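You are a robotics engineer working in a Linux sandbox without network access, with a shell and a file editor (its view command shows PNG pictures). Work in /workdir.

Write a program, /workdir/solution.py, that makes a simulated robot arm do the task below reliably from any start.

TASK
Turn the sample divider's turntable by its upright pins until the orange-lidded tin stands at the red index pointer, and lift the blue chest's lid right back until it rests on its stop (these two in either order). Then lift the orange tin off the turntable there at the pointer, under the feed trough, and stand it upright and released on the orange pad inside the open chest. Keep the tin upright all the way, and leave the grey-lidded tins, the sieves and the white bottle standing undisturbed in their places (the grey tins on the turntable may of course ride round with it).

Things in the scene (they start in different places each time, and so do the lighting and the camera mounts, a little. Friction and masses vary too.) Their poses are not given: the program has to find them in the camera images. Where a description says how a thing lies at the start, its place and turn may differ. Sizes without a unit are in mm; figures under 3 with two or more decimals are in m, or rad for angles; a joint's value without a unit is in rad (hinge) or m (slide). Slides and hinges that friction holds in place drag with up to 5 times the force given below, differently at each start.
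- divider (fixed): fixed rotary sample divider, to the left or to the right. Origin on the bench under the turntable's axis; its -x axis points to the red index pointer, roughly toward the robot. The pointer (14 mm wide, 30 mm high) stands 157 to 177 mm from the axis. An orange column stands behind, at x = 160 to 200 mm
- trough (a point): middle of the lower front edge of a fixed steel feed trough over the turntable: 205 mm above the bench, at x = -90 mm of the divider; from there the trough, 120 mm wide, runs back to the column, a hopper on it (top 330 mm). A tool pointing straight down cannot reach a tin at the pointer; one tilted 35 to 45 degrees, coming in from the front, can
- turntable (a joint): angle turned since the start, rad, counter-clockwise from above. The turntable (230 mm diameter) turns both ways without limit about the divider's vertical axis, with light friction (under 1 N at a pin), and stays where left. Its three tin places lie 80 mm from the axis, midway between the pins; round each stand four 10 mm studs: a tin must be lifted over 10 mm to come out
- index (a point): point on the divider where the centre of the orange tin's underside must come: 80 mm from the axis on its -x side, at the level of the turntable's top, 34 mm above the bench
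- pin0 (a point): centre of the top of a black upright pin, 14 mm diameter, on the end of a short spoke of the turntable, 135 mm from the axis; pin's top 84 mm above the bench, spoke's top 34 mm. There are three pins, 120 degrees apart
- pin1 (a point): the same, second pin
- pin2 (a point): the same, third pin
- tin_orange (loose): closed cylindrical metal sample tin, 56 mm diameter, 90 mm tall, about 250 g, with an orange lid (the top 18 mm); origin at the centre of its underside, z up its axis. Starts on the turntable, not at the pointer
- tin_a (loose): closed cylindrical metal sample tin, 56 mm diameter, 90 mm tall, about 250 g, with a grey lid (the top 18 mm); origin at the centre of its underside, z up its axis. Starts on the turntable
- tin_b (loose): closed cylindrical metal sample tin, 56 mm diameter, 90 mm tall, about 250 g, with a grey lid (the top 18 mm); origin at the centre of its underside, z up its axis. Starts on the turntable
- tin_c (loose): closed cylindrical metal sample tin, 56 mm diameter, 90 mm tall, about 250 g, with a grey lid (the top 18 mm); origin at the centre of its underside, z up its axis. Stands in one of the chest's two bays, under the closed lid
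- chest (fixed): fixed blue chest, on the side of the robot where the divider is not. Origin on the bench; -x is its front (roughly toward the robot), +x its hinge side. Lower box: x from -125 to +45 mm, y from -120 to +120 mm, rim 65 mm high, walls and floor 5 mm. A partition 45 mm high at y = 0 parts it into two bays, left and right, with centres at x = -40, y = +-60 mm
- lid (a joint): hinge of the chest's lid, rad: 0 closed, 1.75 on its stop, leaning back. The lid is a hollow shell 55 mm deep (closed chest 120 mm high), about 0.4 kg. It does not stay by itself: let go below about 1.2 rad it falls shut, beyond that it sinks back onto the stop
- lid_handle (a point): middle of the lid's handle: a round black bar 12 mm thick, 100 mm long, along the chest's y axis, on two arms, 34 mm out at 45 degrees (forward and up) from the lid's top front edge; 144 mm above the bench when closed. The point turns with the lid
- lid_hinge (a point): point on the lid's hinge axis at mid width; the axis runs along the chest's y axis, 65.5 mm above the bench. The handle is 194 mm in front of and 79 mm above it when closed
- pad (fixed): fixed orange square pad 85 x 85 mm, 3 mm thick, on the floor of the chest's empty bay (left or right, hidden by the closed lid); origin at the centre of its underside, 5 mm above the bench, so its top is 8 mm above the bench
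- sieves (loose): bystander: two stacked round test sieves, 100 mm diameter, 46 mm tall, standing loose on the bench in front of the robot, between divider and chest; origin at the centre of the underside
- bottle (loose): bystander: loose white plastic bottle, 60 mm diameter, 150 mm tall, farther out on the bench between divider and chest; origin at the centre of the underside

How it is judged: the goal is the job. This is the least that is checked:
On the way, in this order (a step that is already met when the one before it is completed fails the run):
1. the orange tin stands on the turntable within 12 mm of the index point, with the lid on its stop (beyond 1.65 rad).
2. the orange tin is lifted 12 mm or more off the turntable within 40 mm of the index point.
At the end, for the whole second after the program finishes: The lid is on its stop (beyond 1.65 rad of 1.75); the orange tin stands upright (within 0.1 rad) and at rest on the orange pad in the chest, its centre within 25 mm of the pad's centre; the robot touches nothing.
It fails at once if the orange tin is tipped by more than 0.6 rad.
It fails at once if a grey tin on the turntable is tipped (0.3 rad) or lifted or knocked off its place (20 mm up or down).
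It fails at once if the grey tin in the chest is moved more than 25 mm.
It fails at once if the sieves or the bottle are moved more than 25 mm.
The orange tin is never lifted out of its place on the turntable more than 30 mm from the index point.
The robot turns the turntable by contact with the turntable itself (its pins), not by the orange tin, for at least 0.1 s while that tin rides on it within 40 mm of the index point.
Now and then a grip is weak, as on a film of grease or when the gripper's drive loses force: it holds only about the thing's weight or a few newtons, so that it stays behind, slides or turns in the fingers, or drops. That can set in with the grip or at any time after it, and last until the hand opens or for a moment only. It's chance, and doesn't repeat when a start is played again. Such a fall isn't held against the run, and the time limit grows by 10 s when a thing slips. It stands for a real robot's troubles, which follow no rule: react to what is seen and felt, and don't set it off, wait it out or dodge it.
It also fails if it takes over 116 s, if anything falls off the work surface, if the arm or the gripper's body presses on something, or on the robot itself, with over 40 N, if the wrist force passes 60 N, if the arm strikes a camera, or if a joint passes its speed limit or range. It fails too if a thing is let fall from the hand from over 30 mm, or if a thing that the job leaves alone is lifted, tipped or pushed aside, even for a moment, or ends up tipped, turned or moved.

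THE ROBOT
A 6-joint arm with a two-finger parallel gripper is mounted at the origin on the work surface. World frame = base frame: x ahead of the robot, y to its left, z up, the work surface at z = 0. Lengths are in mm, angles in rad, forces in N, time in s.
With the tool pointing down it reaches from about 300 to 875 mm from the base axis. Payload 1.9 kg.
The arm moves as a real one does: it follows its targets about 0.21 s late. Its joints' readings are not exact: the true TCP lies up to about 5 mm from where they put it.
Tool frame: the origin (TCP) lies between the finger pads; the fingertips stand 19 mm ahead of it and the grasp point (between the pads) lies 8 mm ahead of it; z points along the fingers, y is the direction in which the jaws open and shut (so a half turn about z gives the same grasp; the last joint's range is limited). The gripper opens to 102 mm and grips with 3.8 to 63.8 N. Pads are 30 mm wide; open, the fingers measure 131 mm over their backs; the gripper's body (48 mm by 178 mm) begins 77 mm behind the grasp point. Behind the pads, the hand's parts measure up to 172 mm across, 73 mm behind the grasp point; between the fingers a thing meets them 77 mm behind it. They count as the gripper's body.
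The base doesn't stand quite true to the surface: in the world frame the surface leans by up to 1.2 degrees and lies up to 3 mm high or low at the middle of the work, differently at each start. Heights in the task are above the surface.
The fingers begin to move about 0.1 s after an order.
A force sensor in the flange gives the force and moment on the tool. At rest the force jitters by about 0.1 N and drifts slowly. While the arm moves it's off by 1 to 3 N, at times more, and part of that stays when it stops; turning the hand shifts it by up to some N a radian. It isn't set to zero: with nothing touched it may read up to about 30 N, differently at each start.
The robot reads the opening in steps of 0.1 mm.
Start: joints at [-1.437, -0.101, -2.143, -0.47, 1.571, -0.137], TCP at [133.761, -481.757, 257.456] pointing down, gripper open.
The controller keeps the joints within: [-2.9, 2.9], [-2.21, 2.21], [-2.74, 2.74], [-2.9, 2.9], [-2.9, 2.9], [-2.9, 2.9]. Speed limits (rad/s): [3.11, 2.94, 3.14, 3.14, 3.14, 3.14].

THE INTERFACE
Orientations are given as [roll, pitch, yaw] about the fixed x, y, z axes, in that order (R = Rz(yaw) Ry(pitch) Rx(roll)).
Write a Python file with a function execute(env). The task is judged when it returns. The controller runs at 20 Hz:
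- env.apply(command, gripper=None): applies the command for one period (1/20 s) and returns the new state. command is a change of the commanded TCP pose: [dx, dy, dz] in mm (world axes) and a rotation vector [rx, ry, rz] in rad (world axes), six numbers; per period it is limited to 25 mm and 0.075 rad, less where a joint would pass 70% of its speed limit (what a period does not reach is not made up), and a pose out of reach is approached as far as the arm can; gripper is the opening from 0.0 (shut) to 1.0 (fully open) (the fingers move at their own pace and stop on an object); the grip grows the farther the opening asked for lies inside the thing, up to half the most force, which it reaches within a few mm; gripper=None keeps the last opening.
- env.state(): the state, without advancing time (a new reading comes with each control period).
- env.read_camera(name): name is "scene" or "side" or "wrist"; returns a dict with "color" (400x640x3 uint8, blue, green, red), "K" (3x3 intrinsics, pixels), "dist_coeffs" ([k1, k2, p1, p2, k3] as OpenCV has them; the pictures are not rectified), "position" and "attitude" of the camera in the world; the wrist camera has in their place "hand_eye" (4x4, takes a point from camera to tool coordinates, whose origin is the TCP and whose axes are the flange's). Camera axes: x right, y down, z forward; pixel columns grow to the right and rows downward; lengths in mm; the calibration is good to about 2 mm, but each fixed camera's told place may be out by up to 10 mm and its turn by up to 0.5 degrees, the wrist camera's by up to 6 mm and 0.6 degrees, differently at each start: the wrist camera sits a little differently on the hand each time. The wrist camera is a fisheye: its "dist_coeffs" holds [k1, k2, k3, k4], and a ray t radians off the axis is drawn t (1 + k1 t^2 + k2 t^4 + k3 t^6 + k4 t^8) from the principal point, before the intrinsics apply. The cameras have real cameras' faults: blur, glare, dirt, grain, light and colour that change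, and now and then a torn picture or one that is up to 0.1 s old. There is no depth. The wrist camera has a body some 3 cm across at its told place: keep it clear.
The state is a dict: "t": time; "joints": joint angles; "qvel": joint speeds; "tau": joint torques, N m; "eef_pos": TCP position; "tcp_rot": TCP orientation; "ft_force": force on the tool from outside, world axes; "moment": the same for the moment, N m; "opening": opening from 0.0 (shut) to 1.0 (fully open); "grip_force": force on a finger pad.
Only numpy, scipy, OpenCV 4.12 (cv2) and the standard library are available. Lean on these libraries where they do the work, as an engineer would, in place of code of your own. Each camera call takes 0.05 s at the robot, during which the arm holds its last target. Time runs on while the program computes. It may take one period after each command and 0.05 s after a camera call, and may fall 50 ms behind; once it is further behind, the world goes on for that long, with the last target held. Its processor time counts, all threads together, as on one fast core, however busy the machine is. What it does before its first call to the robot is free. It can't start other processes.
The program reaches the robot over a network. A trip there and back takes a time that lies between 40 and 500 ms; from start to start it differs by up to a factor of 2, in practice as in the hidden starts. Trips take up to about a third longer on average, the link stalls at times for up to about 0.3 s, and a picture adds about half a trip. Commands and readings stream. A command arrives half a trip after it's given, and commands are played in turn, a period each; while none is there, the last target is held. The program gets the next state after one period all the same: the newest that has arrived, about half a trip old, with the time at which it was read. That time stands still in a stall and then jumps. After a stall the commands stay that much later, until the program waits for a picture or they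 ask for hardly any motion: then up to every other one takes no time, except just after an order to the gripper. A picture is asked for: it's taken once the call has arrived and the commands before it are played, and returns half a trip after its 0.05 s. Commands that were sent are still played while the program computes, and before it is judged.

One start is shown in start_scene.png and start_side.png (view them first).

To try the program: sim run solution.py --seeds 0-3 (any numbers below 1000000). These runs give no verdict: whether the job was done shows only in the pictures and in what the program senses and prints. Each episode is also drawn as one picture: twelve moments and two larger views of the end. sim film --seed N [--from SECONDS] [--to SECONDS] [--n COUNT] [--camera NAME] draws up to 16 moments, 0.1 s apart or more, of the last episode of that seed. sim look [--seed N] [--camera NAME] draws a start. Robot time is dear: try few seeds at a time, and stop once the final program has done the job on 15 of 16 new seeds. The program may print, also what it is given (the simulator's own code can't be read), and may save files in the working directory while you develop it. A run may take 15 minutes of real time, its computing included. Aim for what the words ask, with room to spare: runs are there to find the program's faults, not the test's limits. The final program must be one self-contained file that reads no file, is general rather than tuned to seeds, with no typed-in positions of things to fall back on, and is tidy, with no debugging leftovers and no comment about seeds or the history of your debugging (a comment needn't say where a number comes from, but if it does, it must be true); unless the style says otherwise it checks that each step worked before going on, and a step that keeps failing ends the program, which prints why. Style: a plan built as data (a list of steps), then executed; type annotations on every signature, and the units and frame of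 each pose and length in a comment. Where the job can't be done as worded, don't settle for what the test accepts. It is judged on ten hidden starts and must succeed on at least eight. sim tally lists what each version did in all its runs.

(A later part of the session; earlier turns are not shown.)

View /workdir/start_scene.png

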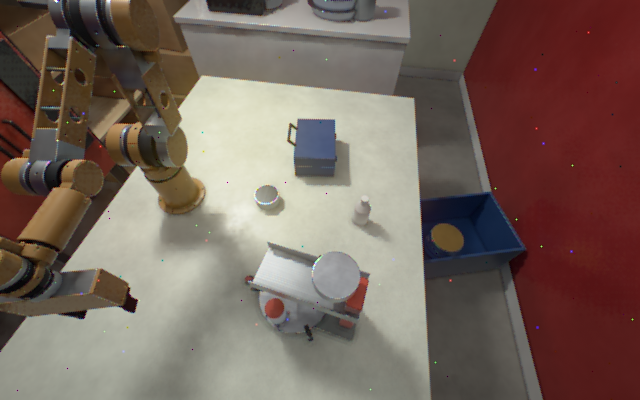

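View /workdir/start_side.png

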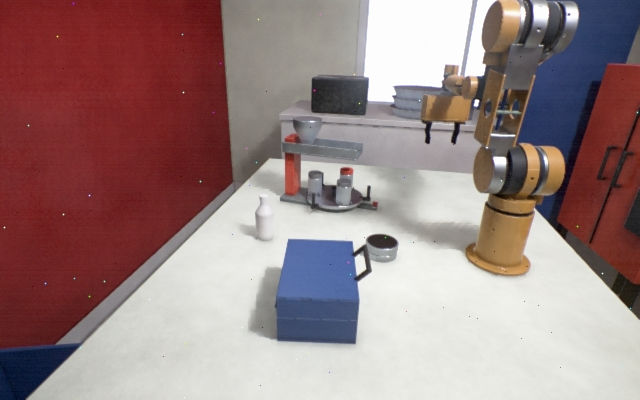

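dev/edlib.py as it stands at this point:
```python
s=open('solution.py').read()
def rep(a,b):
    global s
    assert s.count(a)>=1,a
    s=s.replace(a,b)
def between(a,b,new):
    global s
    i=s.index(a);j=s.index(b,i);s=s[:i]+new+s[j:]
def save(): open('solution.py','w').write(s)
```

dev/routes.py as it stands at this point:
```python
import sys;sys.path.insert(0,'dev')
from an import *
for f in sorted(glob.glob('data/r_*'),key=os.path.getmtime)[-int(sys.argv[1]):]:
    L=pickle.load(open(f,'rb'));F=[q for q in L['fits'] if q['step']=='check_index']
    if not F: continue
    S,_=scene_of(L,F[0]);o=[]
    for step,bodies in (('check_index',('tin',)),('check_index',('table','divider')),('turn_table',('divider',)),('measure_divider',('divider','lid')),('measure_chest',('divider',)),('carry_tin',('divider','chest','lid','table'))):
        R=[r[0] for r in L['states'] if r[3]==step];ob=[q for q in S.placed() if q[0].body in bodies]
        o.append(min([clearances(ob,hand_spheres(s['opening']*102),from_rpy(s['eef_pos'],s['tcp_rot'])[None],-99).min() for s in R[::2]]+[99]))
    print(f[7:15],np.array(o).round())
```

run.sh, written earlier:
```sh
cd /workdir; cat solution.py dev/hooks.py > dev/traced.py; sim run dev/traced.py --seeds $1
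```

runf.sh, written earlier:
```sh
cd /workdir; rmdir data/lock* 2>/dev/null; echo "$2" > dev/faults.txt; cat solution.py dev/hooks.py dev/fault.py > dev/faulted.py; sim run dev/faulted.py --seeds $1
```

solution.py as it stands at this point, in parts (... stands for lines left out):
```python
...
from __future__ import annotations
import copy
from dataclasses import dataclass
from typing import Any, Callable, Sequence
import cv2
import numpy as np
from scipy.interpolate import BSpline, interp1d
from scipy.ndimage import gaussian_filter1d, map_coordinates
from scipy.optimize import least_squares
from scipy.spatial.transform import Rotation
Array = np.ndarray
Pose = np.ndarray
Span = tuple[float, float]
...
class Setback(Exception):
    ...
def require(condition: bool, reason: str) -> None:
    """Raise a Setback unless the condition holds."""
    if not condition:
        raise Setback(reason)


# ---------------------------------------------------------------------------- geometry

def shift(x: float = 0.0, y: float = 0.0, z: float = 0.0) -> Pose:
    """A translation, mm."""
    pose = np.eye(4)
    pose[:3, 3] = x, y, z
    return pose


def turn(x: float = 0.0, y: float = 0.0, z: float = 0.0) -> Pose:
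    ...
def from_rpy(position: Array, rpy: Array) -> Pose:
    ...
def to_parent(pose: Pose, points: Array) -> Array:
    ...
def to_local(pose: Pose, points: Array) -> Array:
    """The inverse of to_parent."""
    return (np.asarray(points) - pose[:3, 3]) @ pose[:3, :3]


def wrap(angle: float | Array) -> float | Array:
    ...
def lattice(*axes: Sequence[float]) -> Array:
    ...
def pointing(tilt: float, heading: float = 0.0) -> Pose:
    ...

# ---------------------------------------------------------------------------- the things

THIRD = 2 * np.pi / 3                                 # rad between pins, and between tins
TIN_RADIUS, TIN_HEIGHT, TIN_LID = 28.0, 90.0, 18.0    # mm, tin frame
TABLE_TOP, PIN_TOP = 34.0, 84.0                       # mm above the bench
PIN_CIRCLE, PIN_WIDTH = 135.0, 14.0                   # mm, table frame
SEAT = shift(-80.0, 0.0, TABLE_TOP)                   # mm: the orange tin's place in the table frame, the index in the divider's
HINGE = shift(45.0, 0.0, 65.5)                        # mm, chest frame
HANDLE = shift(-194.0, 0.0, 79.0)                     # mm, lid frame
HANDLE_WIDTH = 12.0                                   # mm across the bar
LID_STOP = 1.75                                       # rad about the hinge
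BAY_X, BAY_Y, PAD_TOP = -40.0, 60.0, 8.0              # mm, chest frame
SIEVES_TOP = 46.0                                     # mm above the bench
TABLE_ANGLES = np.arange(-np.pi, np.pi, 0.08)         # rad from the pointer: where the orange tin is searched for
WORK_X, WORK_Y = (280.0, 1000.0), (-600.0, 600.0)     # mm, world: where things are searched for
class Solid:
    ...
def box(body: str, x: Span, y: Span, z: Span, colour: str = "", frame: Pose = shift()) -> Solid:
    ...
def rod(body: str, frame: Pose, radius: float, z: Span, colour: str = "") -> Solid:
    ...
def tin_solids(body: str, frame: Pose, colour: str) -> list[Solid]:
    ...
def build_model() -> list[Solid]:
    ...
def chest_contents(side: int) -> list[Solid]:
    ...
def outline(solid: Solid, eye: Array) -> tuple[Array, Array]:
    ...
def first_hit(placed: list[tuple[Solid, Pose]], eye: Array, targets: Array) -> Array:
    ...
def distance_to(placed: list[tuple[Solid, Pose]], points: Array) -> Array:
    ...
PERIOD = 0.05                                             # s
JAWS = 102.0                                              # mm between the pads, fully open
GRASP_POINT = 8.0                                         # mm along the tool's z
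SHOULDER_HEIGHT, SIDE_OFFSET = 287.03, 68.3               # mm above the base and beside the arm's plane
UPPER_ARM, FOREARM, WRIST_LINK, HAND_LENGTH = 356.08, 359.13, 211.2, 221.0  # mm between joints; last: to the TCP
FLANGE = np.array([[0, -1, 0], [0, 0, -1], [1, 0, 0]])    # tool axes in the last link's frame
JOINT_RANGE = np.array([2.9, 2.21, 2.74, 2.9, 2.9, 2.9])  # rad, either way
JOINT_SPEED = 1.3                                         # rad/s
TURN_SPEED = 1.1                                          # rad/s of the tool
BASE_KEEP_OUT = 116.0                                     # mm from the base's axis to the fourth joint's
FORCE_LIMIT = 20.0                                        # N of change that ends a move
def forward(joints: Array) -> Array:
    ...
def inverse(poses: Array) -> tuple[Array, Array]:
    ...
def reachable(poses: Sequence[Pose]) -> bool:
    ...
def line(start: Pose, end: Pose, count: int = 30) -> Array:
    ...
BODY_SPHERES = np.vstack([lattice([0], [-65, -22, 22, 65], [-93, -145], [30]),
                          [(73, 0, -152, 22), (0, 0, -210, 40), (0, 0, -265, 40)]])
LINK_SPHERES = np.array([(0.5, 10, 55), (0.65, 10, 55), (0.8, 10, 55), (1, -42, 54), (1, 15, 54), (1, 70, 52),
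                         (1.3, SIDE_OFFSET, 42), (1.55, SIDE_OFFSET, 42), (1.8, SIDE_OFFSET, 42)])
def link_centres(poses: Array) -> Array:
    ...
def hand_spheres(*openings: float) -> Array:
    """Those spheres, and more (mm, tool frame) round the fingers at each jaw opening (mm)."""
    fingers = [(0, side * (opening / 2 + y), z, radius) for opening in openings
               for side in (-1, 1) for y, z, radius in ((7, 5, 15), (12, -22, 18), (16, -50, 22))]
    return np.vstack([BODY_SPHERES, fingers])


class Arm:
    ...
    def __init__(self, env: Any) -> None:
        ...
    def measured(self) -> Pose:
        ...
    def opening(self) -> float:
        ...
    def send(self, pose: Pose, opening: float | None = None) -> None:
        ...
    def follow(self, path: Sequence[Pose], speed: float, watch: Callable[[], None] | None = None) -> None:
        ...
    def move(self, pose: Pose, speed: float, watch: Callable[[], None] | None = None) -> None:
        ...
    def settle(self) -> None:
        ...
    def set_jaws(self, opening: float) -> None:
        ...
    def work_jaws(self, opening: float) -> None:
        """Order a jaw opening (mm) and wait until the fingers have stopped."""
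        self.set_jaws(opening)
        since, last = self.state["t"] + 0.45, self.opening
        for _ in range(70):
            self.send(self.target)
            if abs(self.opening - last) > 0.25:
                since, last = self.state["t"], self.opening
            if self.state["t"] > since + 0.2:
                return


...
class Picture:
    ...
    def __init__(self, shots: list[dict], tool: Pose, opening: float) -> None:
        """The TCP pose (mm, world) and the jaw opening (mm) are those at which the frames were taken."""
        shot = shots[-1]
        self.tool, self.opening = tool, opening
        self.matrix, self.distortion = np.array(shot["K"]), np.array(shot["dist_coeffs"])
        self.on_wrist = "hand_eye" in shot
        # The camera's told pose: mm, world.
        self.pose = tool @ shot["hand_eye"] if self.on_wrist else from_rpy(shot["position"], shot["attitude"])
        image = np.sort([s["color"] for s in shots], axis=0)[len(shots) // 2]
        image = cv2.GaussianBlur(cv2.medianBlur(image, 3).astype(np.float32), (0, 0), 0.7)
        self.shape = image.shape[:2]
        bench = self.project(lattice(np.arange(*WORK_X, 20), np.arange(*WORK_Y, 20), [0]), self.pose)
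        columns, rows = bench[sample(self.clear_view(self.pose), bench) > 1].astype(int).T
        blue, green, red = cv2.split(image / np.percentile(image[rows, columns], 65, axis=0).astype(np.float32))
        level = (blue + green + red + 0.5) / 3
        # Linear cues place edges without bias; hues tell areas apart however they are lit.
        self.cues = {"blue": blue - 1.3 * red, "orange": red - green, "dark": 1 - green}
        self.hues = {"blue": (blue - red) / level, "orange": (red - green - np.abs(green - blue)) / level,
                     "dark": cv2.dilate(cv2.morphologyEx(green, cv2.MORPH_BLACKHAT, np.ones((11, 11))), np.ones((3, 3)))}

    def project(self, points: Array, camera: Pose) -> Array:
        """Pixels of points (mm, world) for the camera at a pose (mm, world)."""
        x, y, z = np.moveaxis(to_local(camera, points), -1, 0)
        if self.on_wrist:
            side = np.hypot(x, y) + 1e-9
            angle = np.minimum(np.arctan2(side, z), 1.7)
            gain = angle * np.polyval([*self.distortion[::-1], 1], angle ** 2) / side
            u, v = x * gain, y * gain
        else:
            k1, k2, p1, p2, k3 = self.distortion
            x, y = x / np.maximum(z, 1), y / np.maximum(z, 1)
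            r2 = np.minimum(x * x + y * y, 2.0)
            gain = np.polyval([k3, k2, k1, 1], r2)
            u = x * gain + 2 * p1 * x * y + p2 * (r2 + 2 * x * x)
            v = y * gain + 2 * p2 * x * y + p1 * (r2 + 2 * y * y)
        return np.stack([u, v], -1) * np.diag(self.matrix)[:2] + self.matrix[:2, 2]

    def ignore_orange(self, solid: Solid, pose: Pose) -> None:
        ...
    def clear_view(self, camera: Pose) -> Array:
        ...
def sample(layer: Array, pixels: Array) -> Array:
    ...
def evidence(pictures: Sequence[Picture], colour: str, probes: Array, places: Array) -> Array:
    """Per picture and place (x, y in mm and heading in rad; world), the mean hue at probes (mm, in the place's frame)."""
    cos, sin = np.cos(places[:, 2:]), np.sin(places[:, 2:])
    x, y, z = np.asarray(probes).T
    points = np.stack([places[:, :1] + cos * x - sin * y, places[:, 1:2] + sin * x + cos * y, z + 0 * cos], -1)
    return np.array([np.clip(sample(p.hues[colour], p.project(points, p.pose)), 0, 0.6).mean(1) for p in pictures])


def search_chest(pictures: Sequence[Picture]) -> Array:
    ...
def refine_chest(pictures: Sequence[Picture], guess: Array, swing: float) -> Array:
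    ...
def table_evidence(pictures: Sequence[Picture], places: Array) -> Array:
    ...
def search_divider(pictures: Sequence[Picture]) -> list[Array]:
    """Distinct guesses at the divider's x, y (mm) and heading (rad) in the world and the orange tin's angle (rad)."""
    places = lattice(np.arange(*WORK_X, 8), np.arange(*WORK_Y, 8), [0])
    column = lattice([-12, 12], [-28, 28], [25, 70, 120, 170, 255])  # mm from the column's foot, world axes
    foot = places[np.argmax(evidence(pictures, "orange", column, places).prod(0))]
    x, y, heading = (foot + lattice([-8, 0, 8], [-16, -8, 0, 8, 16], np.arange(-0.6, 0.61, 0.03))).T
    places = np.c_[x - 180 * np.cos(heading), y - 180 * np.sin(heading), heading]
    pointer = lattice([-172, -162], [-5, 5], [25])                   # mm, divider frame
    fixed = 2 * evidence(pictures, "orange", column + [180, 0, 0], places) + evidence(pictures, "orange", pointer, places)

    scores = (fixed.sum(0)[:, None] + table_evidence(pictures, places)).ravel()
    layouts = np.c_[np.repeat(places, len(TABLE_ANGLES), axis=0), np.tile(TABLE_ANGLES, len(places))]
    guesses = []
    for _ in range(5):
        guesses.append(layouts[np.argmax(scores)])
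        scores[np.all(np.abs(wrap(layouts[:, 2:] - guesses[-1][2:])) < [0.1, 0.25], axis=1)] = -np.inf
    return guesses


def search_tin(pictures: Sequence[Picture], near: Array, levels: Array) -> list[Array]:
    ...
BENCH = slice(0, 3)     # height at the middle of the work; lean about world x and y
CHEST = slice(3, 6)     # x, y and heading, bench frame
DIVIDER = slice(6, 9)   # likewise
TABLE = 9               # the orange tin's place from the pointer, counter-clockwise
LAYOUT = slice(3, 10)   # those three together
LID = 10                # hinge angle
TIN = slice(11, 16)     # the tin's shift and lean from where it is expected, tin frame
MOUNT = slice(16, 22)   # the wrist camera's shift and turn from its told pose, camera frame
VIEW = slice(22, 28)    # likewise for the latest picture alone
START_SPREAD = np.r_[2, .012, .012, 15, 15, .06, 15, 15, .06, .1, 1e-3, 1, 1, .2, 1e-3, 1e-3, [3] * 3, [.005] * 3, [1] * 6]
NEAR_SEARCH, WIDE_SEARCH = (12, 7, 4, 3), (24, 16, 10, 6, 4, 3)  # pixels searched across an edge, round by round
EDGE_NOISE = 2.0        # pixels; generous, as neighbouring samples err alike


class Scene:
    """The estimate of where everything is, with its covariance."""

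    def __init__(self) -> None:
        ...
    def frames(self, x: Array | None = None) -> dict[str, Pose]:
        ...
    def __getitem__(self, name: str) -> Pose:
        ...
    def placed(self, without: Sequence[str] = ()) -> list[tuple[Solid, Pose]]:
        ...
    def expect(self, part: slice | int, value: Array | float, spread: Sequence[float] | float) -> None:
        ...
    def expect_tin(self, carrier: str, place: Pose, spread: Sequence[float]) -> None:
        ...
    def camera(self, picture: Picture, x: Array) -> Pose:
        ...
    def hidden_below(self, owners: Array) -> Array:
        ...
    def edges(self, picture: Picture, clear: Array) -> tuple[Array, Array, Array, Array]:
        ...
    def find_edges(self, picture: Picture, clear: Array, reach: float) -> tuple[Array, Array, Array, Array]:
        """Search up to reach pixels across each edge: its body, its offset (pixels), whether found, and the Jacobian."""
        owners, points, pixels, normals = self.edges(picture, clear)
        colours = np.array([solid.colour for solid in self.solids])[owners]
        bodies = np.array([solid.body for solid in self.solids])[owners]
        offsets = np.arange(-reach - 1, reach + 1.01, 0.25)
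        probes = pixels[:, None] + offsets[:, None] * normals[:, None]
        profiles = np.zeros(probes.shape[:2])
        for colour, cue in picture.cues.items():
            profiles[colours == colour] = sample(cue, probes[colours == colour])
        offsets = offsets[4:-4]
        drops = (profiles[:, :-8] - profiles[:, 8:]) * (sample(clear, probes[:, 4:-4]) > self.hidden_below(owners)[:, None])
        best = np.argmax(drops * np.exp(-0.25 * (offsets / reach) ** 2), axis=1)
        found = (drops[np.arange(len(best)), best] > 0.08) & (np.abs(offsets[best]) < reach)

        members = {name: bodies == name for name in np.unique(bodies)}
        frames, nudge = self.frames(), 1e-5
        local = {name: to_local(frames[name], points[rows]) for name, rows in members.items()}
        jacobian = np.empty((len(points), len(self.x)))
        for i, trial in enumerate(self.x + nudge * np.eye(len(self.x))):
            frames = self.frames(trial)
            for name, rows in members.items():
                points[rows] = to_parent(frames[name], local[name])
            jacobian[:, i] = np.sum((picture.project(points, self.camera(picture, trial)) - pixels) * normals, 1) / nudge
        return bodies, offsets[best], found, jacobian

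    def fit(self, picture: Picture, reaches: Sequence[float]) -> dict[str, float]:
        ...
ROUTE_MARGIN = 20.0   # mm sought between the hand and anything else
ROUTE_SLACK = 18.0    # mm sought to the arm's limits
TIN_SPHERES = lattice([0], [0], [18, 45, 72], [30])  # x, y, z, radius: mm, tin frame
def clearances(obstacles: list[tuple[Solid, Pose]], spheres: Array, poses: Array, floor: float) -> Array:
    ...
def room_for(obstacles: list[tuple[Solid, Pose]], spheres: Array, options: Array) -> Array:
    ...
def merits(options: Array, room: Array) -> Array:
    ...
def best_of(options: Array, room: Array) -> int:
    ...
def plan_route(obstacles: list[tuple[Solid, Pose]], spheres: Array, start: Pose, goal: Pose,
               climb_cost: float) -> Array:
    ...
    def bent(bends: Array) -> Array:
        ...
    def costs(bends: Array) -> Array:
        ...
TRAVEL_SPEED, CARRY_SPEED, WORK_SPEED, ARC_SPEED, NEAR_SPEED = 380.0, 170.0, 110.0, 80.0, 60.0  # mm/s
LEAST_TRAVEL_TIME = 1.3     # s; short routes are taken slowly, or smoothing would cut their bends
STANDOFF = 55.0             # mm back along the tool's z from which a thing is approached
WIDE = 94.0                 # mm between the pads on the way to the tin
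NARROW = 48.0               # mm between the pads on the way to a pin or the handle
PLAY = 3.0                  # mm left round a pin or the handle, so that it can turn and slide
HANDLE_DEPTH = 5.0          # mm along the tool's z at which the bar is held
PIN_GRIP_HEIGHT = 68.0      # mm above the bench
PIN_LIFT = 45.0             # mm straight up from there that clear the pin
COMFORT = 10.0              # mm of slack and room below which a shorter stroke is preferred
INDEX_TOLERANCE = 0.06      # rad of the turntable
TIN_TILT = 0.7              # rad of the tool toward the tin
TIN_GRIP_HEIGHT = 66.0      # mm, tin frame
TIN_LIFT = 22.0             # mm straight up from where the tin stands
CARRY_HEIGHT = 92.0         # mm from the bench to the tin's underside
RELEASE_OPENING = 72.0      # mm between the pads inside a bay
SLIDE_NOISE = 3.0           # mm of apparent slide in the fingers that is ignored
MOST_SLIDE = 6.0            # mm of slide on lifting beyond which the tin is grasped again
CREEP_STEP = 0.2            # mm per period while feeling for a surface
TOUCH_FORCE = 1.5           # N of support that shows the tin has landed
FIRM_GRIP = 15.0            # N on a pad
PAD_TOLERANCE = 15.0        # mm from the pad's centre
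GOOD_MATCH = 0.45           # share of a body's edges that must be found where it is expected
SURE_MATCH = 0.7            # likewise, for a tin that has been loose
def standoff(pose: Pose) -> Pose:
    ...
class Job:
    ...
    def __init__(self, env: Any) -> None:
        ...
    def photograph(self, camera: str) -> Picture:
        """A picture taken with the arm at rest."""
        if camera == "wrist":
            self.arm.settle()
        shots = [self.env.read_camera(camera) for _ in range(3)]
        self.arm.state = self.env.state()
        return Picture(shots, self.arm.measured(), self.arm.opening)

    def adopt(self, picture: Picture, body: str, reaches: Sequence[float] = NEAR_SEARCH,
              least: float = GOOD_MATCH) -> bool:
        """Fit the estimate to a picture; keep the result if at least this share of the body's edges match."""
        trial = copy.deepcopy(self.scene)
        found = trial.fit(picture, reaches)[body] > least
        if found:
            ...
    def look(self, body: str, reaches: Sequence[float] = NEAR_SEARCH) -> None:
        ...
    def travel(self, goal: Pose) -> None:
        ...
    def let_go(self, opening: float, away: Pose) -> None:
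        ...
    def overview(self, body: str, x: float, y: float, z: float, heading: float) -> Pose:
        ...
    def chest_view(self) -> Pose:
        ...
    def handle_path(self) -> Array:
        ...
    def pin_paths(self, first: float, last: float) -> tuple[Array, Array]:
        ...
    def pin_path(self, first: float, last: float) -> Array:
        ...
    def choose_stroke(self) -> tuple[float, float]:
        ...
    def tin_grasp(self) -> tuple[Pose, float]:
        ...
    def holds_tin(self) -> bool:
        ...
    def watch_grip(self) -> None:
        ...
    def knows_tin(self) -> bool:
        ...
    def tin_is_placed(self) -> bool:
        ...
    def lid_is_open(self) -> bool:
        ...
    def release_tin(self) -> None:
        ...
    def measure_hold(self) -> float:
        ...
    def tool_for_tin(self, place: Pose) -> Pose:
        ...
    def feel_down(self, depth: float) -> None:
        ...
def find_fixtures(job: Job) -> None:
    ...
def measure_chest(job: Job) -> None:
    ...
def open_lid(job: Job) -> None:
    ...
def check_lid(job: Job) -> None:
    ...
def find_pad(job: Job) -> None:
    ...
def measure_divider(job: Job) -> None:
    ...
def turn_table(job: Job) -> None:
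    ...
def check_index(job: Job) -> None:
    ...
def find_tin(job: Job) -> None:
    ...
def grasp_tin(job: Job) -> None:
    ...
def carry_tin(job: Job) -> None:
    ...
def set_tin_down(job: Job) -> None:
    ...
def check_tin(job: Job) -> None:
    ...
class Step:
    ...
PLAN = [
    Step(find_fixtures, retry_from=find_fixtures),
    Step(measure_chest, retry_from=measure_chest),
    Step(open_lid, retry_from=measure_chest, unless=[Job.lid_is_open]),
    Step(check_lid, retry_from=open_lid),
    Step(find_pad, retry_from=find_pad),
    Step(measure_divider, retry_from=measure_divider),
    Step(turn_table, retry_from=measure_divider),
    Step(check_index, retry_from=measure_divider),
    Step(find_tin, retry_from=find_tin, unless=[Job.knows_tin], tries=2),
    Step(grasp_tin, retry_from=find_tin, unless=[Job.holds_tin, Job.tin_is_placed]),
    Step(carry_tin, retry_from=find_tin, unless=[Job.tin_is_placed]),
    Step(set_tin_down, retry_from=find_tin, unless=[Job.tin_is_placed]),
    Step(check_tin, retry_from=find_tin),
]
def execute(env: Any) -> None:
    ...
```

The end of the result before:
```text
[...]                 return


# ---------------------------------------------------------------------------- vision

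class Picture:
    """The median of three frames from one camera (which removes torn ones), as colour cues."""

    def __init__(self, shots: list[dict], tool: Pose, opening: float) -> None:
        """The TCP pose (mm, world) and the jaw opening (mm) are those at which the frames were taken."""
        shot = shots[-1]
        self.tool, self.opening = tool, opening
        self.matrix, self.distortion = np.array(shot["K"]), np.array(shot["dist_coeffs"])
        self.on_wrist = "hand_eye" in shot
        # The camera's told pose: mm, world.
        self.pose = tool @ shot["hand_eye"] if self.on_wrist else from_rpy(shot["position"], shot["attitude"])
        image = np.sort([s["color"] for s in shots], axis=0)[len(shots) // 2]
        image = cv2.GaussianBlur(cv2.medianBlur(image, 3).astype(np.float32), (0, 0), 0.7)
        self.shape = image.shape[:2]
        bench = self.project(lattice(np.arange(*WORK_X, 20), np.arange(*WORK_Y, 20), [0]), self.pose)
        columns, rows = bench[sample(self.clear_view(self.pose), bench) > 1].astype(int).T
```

```bash
cd /workdir; python3 - <<'E'
import sys;sys.path.insert(0,'dev')
from edlib import *
rep("# mm: the orange tin's place in the table frame, the index in the divider's","# mm, table frame: the orange tin's place")
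between('        self.hues = {','    def project','''        thin_and_dark = cv2.morphologyEx(green, cv2.MORPH_BLACKHAT, np.ones((11, 11)))
        self.hues = {"blue": (blue - red) / level, "orange": (red - green - np.abs(green - blue)) / level,
                     "dark": cv2.dilate(thin_and_dark, np.ones((3, 3)))}

''')
rep('''the mean hue at probes (mm, in the place's frame)."""''','''the mean hue at probes (mm, its frame)."""''')
rep('''places) + evidence(pictures, "orange", pointer, places)''','''places)
    fixed += evidence(pictures, "orange", pointer, places)''')
between('START_SPREAD =','NEAR_SEARCH,','''START_SPREAD = np.r_[2, 0.012, 0.012,             # standard deviations: bench
                     [15, 15, 0.06] * 2,          # chest and divider
                     0.1, 0.001,                  # table and lid
                     1, 1, 0.2, 0.001, 0.001,     # tin
                     [3] * 3, [0.005] * 3,        # mount
                     [1] * 6]                     # view; set anew for each picture
''')
rep('Search up to reach pixels across each edge: its body, its offset (pixels), whether found, and the Jacobian.','Search reach pixels across each edge: its body, its offset (pixels), whether found, and the Jacobian.')
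rep('''        drops = (profiles[:, :-8] - profiles[:, 8:]) * (sample(clear, probes[:, 4:-4]) > self.hidden_below(owners)[:, None])''','''        visible = sample(clear, probes[:, 4:-4]) > self.hidden_below(owners)[:, None]
        drops = (profiles[:, :-8] - profiles[:, 8:]) * visible  # over two pixels''')
rep('''            jacobian[:, i] = np.sum((picture.project(points, self.camera(picture, trial)) - pixels) * normals, 1) / nudge''','''            moved = picture.project(points, self.camera(picture, trial)) - pixels
            jacobian[:, i] = np.sum(moved * normals, 1) / nudge''')
between('''        since, last = self.state["t"] + 0.45''','\n\n# -----','''        last = self.opening
        moved_at = self.state["t"] if abs(last - opening) < 1 else np.inf  # s
        for _ in range(50):
            self.send(self.target)
            if abs(self.opening - last) > 0.25:
                moved_at, last = self.state["t"], self.opening
            if self.state["t"] > moved_at + 0.2:
                return
''')
rep(''', 40)]])


# Spheres''',''', 40)]])
# Spheres''')
rep('"""Those spheres, and more (mm, tool frame) round the fingers at each jaw opening (mm)."""','"""The body\'s spheres, and more (mm, tool frame) round the fingers at each jaw opening (mm)."""')
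rep('''def shift(x: float = 0.0, y: float = 0.0, z: float = 0.0) -> Pose:
    """A translation, mm."""''','''def shift(x: float = 0.0, y: float = 0.0, z: float = 0.0) -> Pose:
    """A translation, mm, along the axes of the frame it is applied in."""''')
rep('''    """The inverse of to_parent."""''','''    """Points (mm) given in the frame that the pose is given in, in the pose's own frame."""''')
save()
E
awk 'length>120{print FNR": "$0}' solution.py; bash dev/runf.sh 17 "[('grasp_tin',62,14)]"; python3 dev/routes.py 1
```

```text
seed 17: ran (84.75 s, 6.29 s of it while the program computed)
  peaks (forces smoothed over 0.04 s; joint_speed as a share of its limit): {'wrist_N': 6.86, 'joint_speed': 0.41}
  printed:
    fault ('grasp_tin', 62, 14)
    58.2 s: grasp_tin failed: the tin has slid down in the fingers
    83.2 s: done; the tin stands on the pad.
    /workdir/data/r_22249160.pkl find_fixt 0 measure_c 2 open_lid 6 check_lid 21 find_pad 25 measure_d 26 turn_tabl 29 check_ind 44 grasp_tin 48 grasp_tin 58 carry_tin 67 set_tin_d 72 check_tin 82
seed 17 drawn, picture: /workdir/pics/film_40_17.png
1 run
22249160 [18. 16. 12. 68. 99. 15.]
```

```bash
cd /workdir && wc -l solution.py && sim tally | tail -30 && cat dev/run.sh && sed -n 1,400p solution.py
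```

```bash
cd /workdir && sed -n 400,800p solution.py
```

```bash
cd /workdir && sed -n 800,1250p solution.py
```

```text
1207 solution.py
version 1, dev/probe1.py: 1 runs, on seeds 0; peak wrist force 0 N, highest fall 0 mm, largest shift of a thing to be left alone 0 mm
version 2, dev/probe2.py: 16 runs, on seeds 1-16; peak wrist force 0 N, highest fall 0 mm, largest shift of a thing to be left alone 0 mm
version 3, dev/traced.py: 1 runs, on seeds 0; peak wrist force 54 N, highest fall 0 mm, largest shift of a thing to be left alone 0 mm
version 4, dev/traced.py: 1 runs, on seeds 0; peak wrist force 4 N, highest fall 14 mm, largest shift of a thing to be left alone 0 mm
version 5, dev/traced.py: 4 runs, on seeds 1-4; peak wrist force 7 N, highest fall 0 mm, largest shift of a thing to be left alone 0 mm
version 6, dev/traced.py: 6 runs, on seeds 2,6-10; peak wrist force 11 N, highest fall 0 mm, largest shift of a thing to be left alone 0 mm
version 7, dev/faulted.py: 4 runs, on seeds 11-14; peak wrist force 29 N, highest fall 68 mm, largest shift of a thing to be left alone 2 mm
version 8, dev/faulted.py: 4 runs, on seeds 15-18; peak wrist force 13 N, highest fall 76 mm, largest shift of a thing to be left alone 0 mm
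version 9, dev/faulted.py: 2 runs, on seeds 15,17; peak wrist force 8 N, highest fall 3 mm, largest shift of a thing to be left alone 0 mm
version 10, dev/faulted.py: 1 runs, on seeds 17; peak wrist force 7 N, highest fall 2 mm, largest shift of a thing to be left alone 0 mm
The program as it stands hasn't run.
cd /workdir; cat solution.py dev/hooks.py > dev/traced.py; sim run dev/traced.py --seeds $1
"""Index the orange tin on the sample divider, open the chest and stand the tin on its pad.

Lengths are in mm, angles in rad, forces in N and times in s. A Pose is a 4x4 rigid
transform. The frames are:
  world    the robot's base
  bench    the work surface: the world frame, raised and leaned a little
  chest    on the bench, +x toward the hinge;  lid: on the hinge, as the chest when shut
  divider  on the bench under the turntable's axis, -x toward the pointer
  table    the divider's frame, turned so that the orange tin's place lies on its -x axis
  tin      the centre of the orange tin's underside, z up its axis
  tool     at the TCP, z along the fingers, y along the jaws' travel, camera on the +x side

A solid model of the fixtures is fitted to colour edges in the pictures by an iterated
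Kalman filter, which also estimates the bench's lean and the wrist camera's mounting error.
The same model keeps the routes clear. The job itself is the list PLAN at the end.
"""
from __future__ import annotations

import copy
from dataclasses import dataclass
from typing import Any, Callable, Sequence

import cv2
import numpy as np
from scipy.interpolate import BSpline, interp1d
from scipy.ndimage import gaussian_filter1d, map_coordinates
from scipy.optimize import least_squares
from scipy.spatial.transform import Rotation

Array = np.ndarray
Pose = np.ndarray
Span = tuple[float, float]

cv2.setNumThreads(1)


class Setback(Exception):
    """A step did not work; the message says why."""


def require(condition: bool, reason: str) -> None:
    """Raise a Setback unless the condition holds."""
    if not condition:
        raise Setback(reason)


# ---------------------------------------------------------------------------- geometry

def shift(x: float = 0.0, y: float = 0.0, z: float = 0.0) -> Pose:
    """A translation, mm, along the axes of the frame it is applied in."""
    pose = np.eye(4)
    pose[:3, 3] = x, y, z
    return pose


def turn(x: float = 0.0, y: float = 0.0, z: float = 0.0) -> Pose:
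    """A rotation, given as a rotation vector, rad."""
    pose = np.eye(4)
    pose[:3, :3] = cv2.Rodrigues(np.array([x, y, z], float))[0]
    return pose


def from_rpy(position: Array, rpy: Array) -> Pose:
    """The pose (world) of a position (mm, world) and a roll, pitch and yaw (rad)."""
    pose = shift(*position)
    pose[:3, :3] = Rotation.from_euler("xyz", rpy).as_matrix()
    return pose


def to_parent(pose: Pose, points: Array) -> Array:
    """Points (mm) given in the pose's own frame, in the frame that the pose is given in."""
    return np.asarray(points) @ pose[:3, :3].T + pose[:3, 3]


def to_local(pose: Pose, points: Array) -> Array:
    """Points (mm) given in the frame that the pose is given in, in the pose's own frame."""
    return (np.asarray(points) - pose[:3, 3]) @ pose[:3, :3]


def wrap(angle: float | Array) -> float | Array:
    """The same angle within -pi to pi, rad."""
    return (angle + np.pi) % (2 * np.pi) - np.pi


def lattice(*axes: Sequence[float]) -> Array:
    """All combinations of the values along each axis, one per row."""
    return np.stack(np.meshgrid(*axes, indexing="ij"), -1).reshape(-1, len(axes)).astype(float)


def pointing(tilt: float, heading: float = 0.0) -> Pose:
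    """A tool attitude that points down, tilted (rad) toward a heading (rad from +x), camera ahead."""
    return turn(z=heading) @ turn(y=-tilt) @ turn(x=np.pi)


# ---------------------------------------------------------------------------- the things

THIRD = 2 * np.pi / 3                                 # rad between pins, and between tins
TIN_RADIUS, TIN_HEIGHT, TIN_LID = 28.0, 90.0, 18.0    # mm, tin frame
TABLE_TOP, PIN_TOP = 34.0, 84.0                       # mm above the bench
PIN_CIRCLE, PIN_WIDTH = 135.0, 14.0                   # mm, table frame
SEAT = shift(-80.0, 0.0, TABLE_TOP)                   # mm, table frame: the orange tin's place
HINGE = shift(45.0, 0.0, 65.5)                        # mm, chest frame
HANDLE = shift(-194.0, 0.0, 79.0)                     # mm, lid frame
HANDLE_WIDTH = 12.0                                   # mm across the bar
LID_STOP = 1.75                                       # rad about the hinge
BAY_X, BAY_Y, PAD_TOP = -40.0, 60.0, 8.0              # mm, chest frame
SIEVES_TOP = 46.0                                     # mm above the bench
TABLE_ANGLES = np.arange(-np.pi, np.pi, 0.08)         # rad from the pointer: where the orange tin is searched for
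WORK_X, WORK_Y = (280.0, 1000.0), (-600.0, 600.0)     # mm, world: where things are searched for


@dataclass(frozen=True)
class Solid:
    """A box, or a cylinder along its own z axis, fixed to one of the scene's frames."""
    body: str       # name of that frame
    place: Pose     # the solid's centre in that frame, mm
    half: Array     # half sizes along the solid's own axes, mm
    round: bool
    colour: str     # the cue its outline is found by; empty if it only hides and obstructs


def box(body: str, x: Span, y: Span, z: Span, colour: str = "", frame: Pose = shift()) -> Solid:
    """A box with these spans (mm) in a frame given in the body's frame."""
    spans = np.array([x, y, z], float)
    return Solid(body, frame @ shift(*spans.mean(1)), np.ptp(spans, axis=1) / 2, False, colour)


def rod(body: str, frame: Pose, radius: float, z: Span, colour: str = "") -> Solid:
    """A cylinder (mm) along the z axis of a frame given in the body's frame."""
    return Solid(body, frame @ shift(z=np.mean(z)), np.array([radius, radius, np.ptp(z) / 2]), True, colour)


def tin_solids(body: str, frame: Pose, colour: str) -> list[Solid]:
    """A tin and its coloured lid, standing on a frame (mm) given in the body's frame."""
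    return [rod(body, frame, TIN_RADIUS, (0, TIN_HEIGHT - TIN_LID)),
            rod(body, frame, TIN_RADIUS - 0.7, (TIN_HEIGHT - TIN_LID, TIN_HEIGHT), colour)]  # less its bevel


def build_model() -> list[Solid]:
    """Everything but the chest's contents; mm, each solid in the frame it names."""
    solids = [
        box("chest", (-125, -120), (-120, 120), (0, 65), "blue"),        # walls
        box("chest", (40, 45), (-120, 120), (0, 65), "blue"),
        box("chest", (-120, 40), (-120, -115), (0, 65), "blue"),
        box("chest", (-120, 40), (115, 120), (0, 65), "blue"),
        box("chest", (-120, 40), (-2.5, 2.5), (0, 45), "blue"),          # partition
        box("chest", (-120, 40), (-115, 115), (0, 5), "blue"),           # floor
        box("lid", (-170, 0), (-120, 120), (-0.5, 54.5), "blue"),
        rod("lid", HANDLE @ turn(x=np.pi / 2), HANDLE_WIDTH / 2, (-50, 50), "dark"),
        box("divider", (160, 200), (-35, 35), (15, 260), "orange"),      # column
        box("divider", (-177, -157), (-7, 7), (10, 30), "orange"),       # pointer
        box("divider", (-90, 200), (-62, 62), (205, 240)),               # trough
        rod("divider", shift(x=120), 60, (240, 330)),                    # hopper
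        rod("divider", shift(), 115, (24, TABLE_TOP)),                   # turntable
        rod("divider", shift(), 15, (TABLE_TOP, 66)),                    # hub
        *tin_solids("tin", shift(), "orange"),
    ]
    for y in (-50, 50):                                                  # the handle's arms
        solids.append(rod("lid", HANDLE @ shift(y=y) @ turn(y=0.75 * np.pi), HANDLE_WIDTH / 2, (0, 34), "dark"))
    for k in (1, 2):
        solids += tin_solids("table", turn(z=k * THIRD) @ SEAT, "dark")
    for k in (0.5, 1.5, 2.5):                                            # pins and spokes
        spoke = turn(z=k * THIRD)
        solids.append(rod("table", spoke @ shift(x=-PIN_CIRCLE), PIN_WIDTH / 2, (TABLE_TOP, PIN_TOP), "dark"))
        solids.append(box("table", (-142, -105), (-6, 6), (26, 35), "dark", spoke))
    return solids


def chest_contents(side: int) -> list[Solid]:
    """The pad in the bay on this side (+1 left, -1 right) and the grey tin in the other; mm, chest frame."""
    return [box("chest", (-42.5, 42.5), (-42.5, 42.5), (5, PAD_TOP), "orange", shift(BAY_X, side * BAY_Y)),
            *tin_solids("chest", shift(BAY_X, -side * BAY_Y, 5), "")]


def outline(solid: Solid, eye: Array) -> tuple[Array, Array]:
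    """Points (mm) on the silhouette seen from the eye, and outward directions; all in the solid's frame."""
    half = solid.half  # faces seen nearly edge-on mirror their surroundings, and do not count as seen
    spacing = 10.0 if half.max() > 60 else 5.0  # mm
    points, tangents, starts = [np.empty((0, 3))], [np.empty((0, 3))], []
    if solid.round:
        radius, distance = half[0], np.hypot(*eye[:2])
        angles = np.linspace(0, 2 * np.pi, max(10, int(2 * np.pi * radius / spacing)), endpoint=False)
        radial = np.c_[np.cos(angles), np.sin(angles), 0 * angles]
        facing = (radial @ eye - radius) / np.linalg.norm(eye)
        for end in (-1, 1):
            rim = radial[facing < 0.2 if end * eye[2] > half[2] else facing > 0.35]
            points.append(rim * radius + [0, 0, end * half[2]])
            tangents.append(np.cross(rim, [0, 0, 1]))
            if distance > radius:
                angle = np.arctan2(eye[1], eye[0]) + end * np.arccos(radius / distance)
                starts.append((radius * np.array([np.cos(angle), np.sin(angle), 0]), 2))
    else:
        for axis in range(3):
            across = np.arange(3) != axis
            for signs in lattice([-1, 1], [-1, 1]):
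                facing = (signs * eye[across] - half[across]) / np.linalg.norm(eye)
                if facing.min() < 0 and facing.max() > 0.25:
                    starts.append((np.insert(signs * half[across], axis, 0), axis))
    for start, axis in starts:
        count, along = max(2, int(2 * half[axis] / spacing)), np.eye(3)[axis]
        points.append(start + np.outer((2 * np.arange(count) + 1 - count) / count * half[axis], along))
        tangents.append(np.tile(along, (count, 1)))
    edge = np.vstack(points)
    outward = np.cross(np.vstack(tangents), edge - eye)
    return edge, outward * (np.sign(np.sum(outward * edge, 1)) / np.linalg.norm(outward, axis=1))[:, None]


def first_hit(placed: list[tuple[Solid, Pose]], eye: Array, targets: Array) -> Array:
    """Index of the solid that each ray from the eye through a target (mm, world) meets first, or -1."""
    depths = [np.full(len(targets), 1e6)]
    for solid, pose in placed:
        origin, rays = to_local(pose, eye), (targets - eye) @ pose[:3, :3] + 1e-9
        slabs = np.stack([(-solid.half - origin) / rays, (solid.half - origin) / rays])
        enter, leave = slabs.min(0).max(1), slabs.max(0).min(1)
        if solid.round:
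            a, b = np.sum(rays[:, :2] ** 2, 1), rays[:, :2] @ origin[:2]
            root = np.sqrt(np.maximum(b * b - a * (origin[:2] @ origin[:2] - solid.half[0] ** 2), 0))
            enter, leave = np.maximum(enter, (-b - root) / a), np.minimum(leave, (-b + root) / a)
        depths.append(np.where((enter < leave) & (enter > 0), enter, np.inf))
    return np.argmin(depths, 0) - 1


def distance_to(placed: list[tuple[Solid, Pose]], points: Array) -> Array:
    """Signed distance (mm) from each point (mm, world) to the nearest of the solids."""
    nearest = np.full(points.shape[:-1], np.inf)
    for solid, pose in placed:
        local = np.abs(to_local(pose, points))
        if solid.round:
            local[..., 0], local[..., 1] = np.hypot(local[..., 0], local[..., 1]), 0
        beyond = local - solid.half
        nearest = np.minimum(nearest, np.linalg.norm(np.maximum(beyond, 0), axis=-1) + np.minimum(beyond.max(-1), 0))
    return nearest


# ---------------------------------------------------------------------------- the arm

PERIOD = 0.05                                             # s
JAWS = 102.0                                              # mm between the pads, fully open
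GRASP_POINT = 8.0                                         # mm along the tool's z
SHOULDER_HEIGHT, SIDE_OFFSET = 287.03, 68.3               # mm above the base and beside the arm's plane
UPPER_ARM, FOREARM, WRIST_LINK, HAND_LENGTH = 356.08, 359.13, 211.2, 221.0  # mm between joints; last: to the TCP
FLANGE = np.array([[0, -1, 0], [0, 0, -1], [1, 0, 0]])    # tool axes in the last link's frame
JOINT_RANGE = np.array([2.9, 2.21, 2.74, 2.9, 2.9, 2.9])  # rad, either way
JOINT_SPEED = 1.3                                         # rad/s
TURN_SPEED = 1.1                                          # rad/s of the tool
BASE_KEEP_OUT = 116.0                                     # mm from the base's axis to the fourth joint's
FORCE_LIMIT = 20.0                                        # N of change that ends a move


def forward(joints: Array) -> Array:
    """TCP poses (mm, world) for rows of joint angles (rad)."""
    q1, q2, q3, q4, q5, q6 = joints.T
    pitches = np.array([q2, q2 - q3, q2 - q3 + q4])
    links = np.array([UPPER_ARM, FOREARM, WRIST_LINK])
    base = Rotation.from_euler("z", q1[:, None])
    wrist = base.apply(np.c_[links @ np.sin(pitches), SIDE_OFFSET + 0 * q1, SHOULDER_HEIGHT + links @ np.cos(pitches)])
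    poses = np.tile(np.eye(4), (len(joints), 1, 1))
    poses[:, :3, :3] = (base * Rotation.from_euler("YZY", np.c_[pitches[2], q5, -q6])).as_matrix() @ FLANGE
    poses[:, :3, 3] = wrist + HAND_LENGTH * poses[:, :3, 2]
    return poses


def inverse(poses: Array) -> tuple[Array, Array]:
    """Joint angles (rad) for TCP poses (mm, world), and the slack (mm) left to the arm's nearest limit."""
    x, y, z = (poses[:, :3, 3] - HAND_LENGTH * poses[:, :3, 2]).T
    reach = np.sqrt(np.maximum(x * x + y * y - SIDE_OFFSET ** 2, 0))
    q1 = np.arctan2(y, x) - np.arctan2(SIDE_OFFSET, reach)
    axes = Rotation.from_euler("z", -q1[:, None]).as_matrix() @ poses[:, :3, :3]
    pitch = np.arctan2(-axes[:, 2, 2], axes[:, 0, 2])
    out, up = reach - WRIST_LINK * np.sin(pitch), z - SHOULDER_HEIGHT - WRIST_LINK * np.cos(pitch)
    span = np.hypot(out, up)
    elbow = np.arccos(np.clip((span ** 2 - UPPER_ARM ** 2 - FOREARM ** 2) / (2 * UPPER_ARM * FOREARM), -1, 1))
    q2 = np.arctan2(out, up) - np.arctan2(FOREARM * np.sin(elbow), UPPER_ARM + FOREARM * np.cos(elbow))
    joints = np.c_[q1, q2, -elbow, pitch - q2 - elbow, np.arccos(-axes[:, 1, 2]),
                   np.arctan2(-axes[:, 1, 0], -axes[:, 1, 1])]
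    slack = np.c_[(JOINT_RANGE - np.abs(joints)) * FOREARM, UPPER_ARM + FOREARM - 8 - span,
                  out - BASE_KEEP_OUT + np.maximum(up - 60, 0)]
    return joints, slack.min(1)


def reachable(poses: Sequence[Pose]) -> bool:
    """Whether the arm can take all these TCP poses (mm, world)."""
    return bool(inverse(np.array(poses))[1].min() > 3)


def line(start: Pose, end: Pose, count: int = 30) -> Array:
    """Poses along the straight way between two poses (mm, world)."""
    share = np.linspace(0, 1, count)[:, None]
    twist = Rotation.from_matrix(end[:3, :3] @ start[:3, :3].T).as_rotvec()
    poses = np.tile(start, (count, 1, 1))
    poses[:, :3, :3] = Rotation.from_rotvec(share * twist).as_matrix() @ start[:3, :3]
    poses[:, :3, 3] += share * (end - start)[:3, 3]
    return poses


# Spheres round the hand's body, the camera and the wrist: x, y, z, radius; mm, tool frame.
BODY_SPHERES = np.vstack([lattice([0], [-65, -22, 22, 65], [-93, -145], [30]),
                          [(73, 0, -152, 22), (0, 0, -210, 40), (0, 0, -265, 40)]])
# Spheres round the links: station (0 elbow, 1 fourth joint, 2 wrist), offset to the arm's left (mm), radius (mm).
LINK_SPHERES = np.array([(0.5, 10, 55), (0.65, 10, 55), (0.8, 10, 55), (1, -42, 54), (1, 15, 54), (1, 70, 52),
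                         (1.3, SIDE_OFFSET, 42), (1.55, SIDE_OFFSET, 42), (1.8, SIDE_OFFSET, 42)])


def link_centres(poses: Array) -> Array:
    """Per TCP pose (mm, world), the centres (mm, world) of the spheres round the links."""
    q1, q2, q3, q4 = inverse(poses)[0].T[:4]
    pitches = np.c_[q2, q2 - q3, q2 - q3 + q4]
    station, left, _ = LINK_SPHERES.T
    lengths = np.clip(station + [[1], [0], [-1]], 0, 1) * [[UPPER_ARM], [FOREARM], [WRIST_LINK]]
    out, cos, sin = np.sin(pitches) @ lengths, np.cos(q1)[:, None], np.sin(q1)[:, None]
    return np.stack([cos * out - sin * left, sin * out + cos * left, SHOULDER_HEIGHT + np.cos(pitches) @ lengths], -1)


def hand_spheres(*openings: float) -> Array:
    """The body's spheres, and more (mm, tool frame) round the fingers at each jaw opening (mm)."""
    fingers = [(0, side * (opening / 2 + y), z, radius) for opening in openings
               for side in (-1, 1) for y, z, radius in ((7, 5, 15), (12, -22, 18), (16, -50, 22))]
    return np.vstack([BODY_SPHERES, fingers])


class Arm:
    """Streams smooth motions and gripper orders to the controller."""

    def __init__(self, env: Any) -> None:
        self.env = env
        self.state = env.state()
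        self.target = self.measured()  # commanded TCP pose: mm, world
        self.ordered = self.opening    # commanded jaw opening, mm

    def measured(self) -> Pose:
        """The TCP pose as last read: mm, world."""
        return from_rpy(self.state["eef_pos"], self.state["tcp_rot"])

    @property
    def opening(self) -> float:
        """The gap between the pads, mm."""
        return self.state["opening"] * JAWS

    def send(self, pose: Pose, opening: float | None = None) -> None:
        """Command a TCP pose (mm, world), and perhaps a jaw opening (mm), for one period."""
        twist = Rotation.from_matrix(pose[:3, :3] @ self.target[:3, :3].T).as_rotvec()
        self.state = self.env.apply(np.r_[(pose - self.target)[:3, 3], twist],
                                    None if opening is None else opening / JAWS)
        self.target = pose
        if opening is not None:
            self.ordered = opening

    def follow(self, path: Sequence[Pose], speed: float, watch: Callable[[], None] | None = None) -> None:
        """Run through closely spaced TCP poses (mm, world) at a speed (mm/s), calling watch each period."""
        poses = np.array([self.target, *path])
        joints, slack = inverse(poses)
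        require(slack[1:].min() > min(0, slack[0] - 1), "the move is out of the arm's reach")
        attitudes = Rotation.from_matrix(poses[:, :3, :3])
        lapses = np.max([np.linalg.norm(np.diff(poses[:, :3, 3], axis=0), axis=1) / speed,
                         (attitudes[1:] * attitudes[:-1].inv()).magnitude() / TURN_SPEED,
                         np.abs(np.diff(joints, axis=0)).max(1) / JOINT_SPEED], axis=0)
        times = np.r_[0, np.cumsum(lapses + 1e-6)]
        blend = 2.0 if speed < 150 else 3.0  # periods
        ticks = np.arange(-2 * blend, times[-1] / PERIOD + 2 * blend + 1) * PERIOD
        timed = interp1d(times, joints, axis=0)(np.clip(ticks, 0, times[-1]))
        stream = forward(gaussian_filter1d(timed, blend, axis=0, mode="nearest", truncate=2))
        forces = []
        for i, pose in enumerate(stream):
            self.send(pose)
            forces.append(self.state["ft_force"])
            if np.linalg.norm(forces[-1] - forces[max(0, i - 12)]) > FORCE_LIMIT:
                for earlier in stream[max(0, i - 16):i][::-1]:
                    self.send(earlier)
                raise Setback("the hand met something")
            if watch:
                watch()

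    def move(self, pose: Pose, speed: float, watch: Callable[[], None] | None = None) -> None:
        """Go straight to a TCP pose (mm, world) at a speed (mm/s)."""
        self.follow(line(self.target, pose), speed, watch)

    def settle(self) -> None:
        """Wait until the arm has caught up and stands still."""
        for waited in range(30):
            self.send(self.target)
            gap = np.linalg.norm(self.state["eef_pos"] - self.target[:3, 3])  # mm
            if waited >= 4 and gap < 2.5 and np.abs(self.state["qvel"]).max() < 0.008:
                return

    def set_jaws(self, opening: float) -> None:
        """Order a jaw opening (mm) without waiting for it."""
        self.send(self.target, opening)

    def work_jaws(self, opening: float) -> None:
        """Order a jaw opening (mm) and wait until the fingers have stopped."""
        self.set_jaws(opening)
        last = self.opening
        moved_at = self.state["t"] if abs(last - opening) < 1 else np.inf  # s
        for _ in range(50):
            self.send(self.target)
            if abs(self.opening - last) > 0.25:
                moved_at, last = self.state["t"], self.opening
            if self.state["t"] > moved_at + 0.2:
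                return
```

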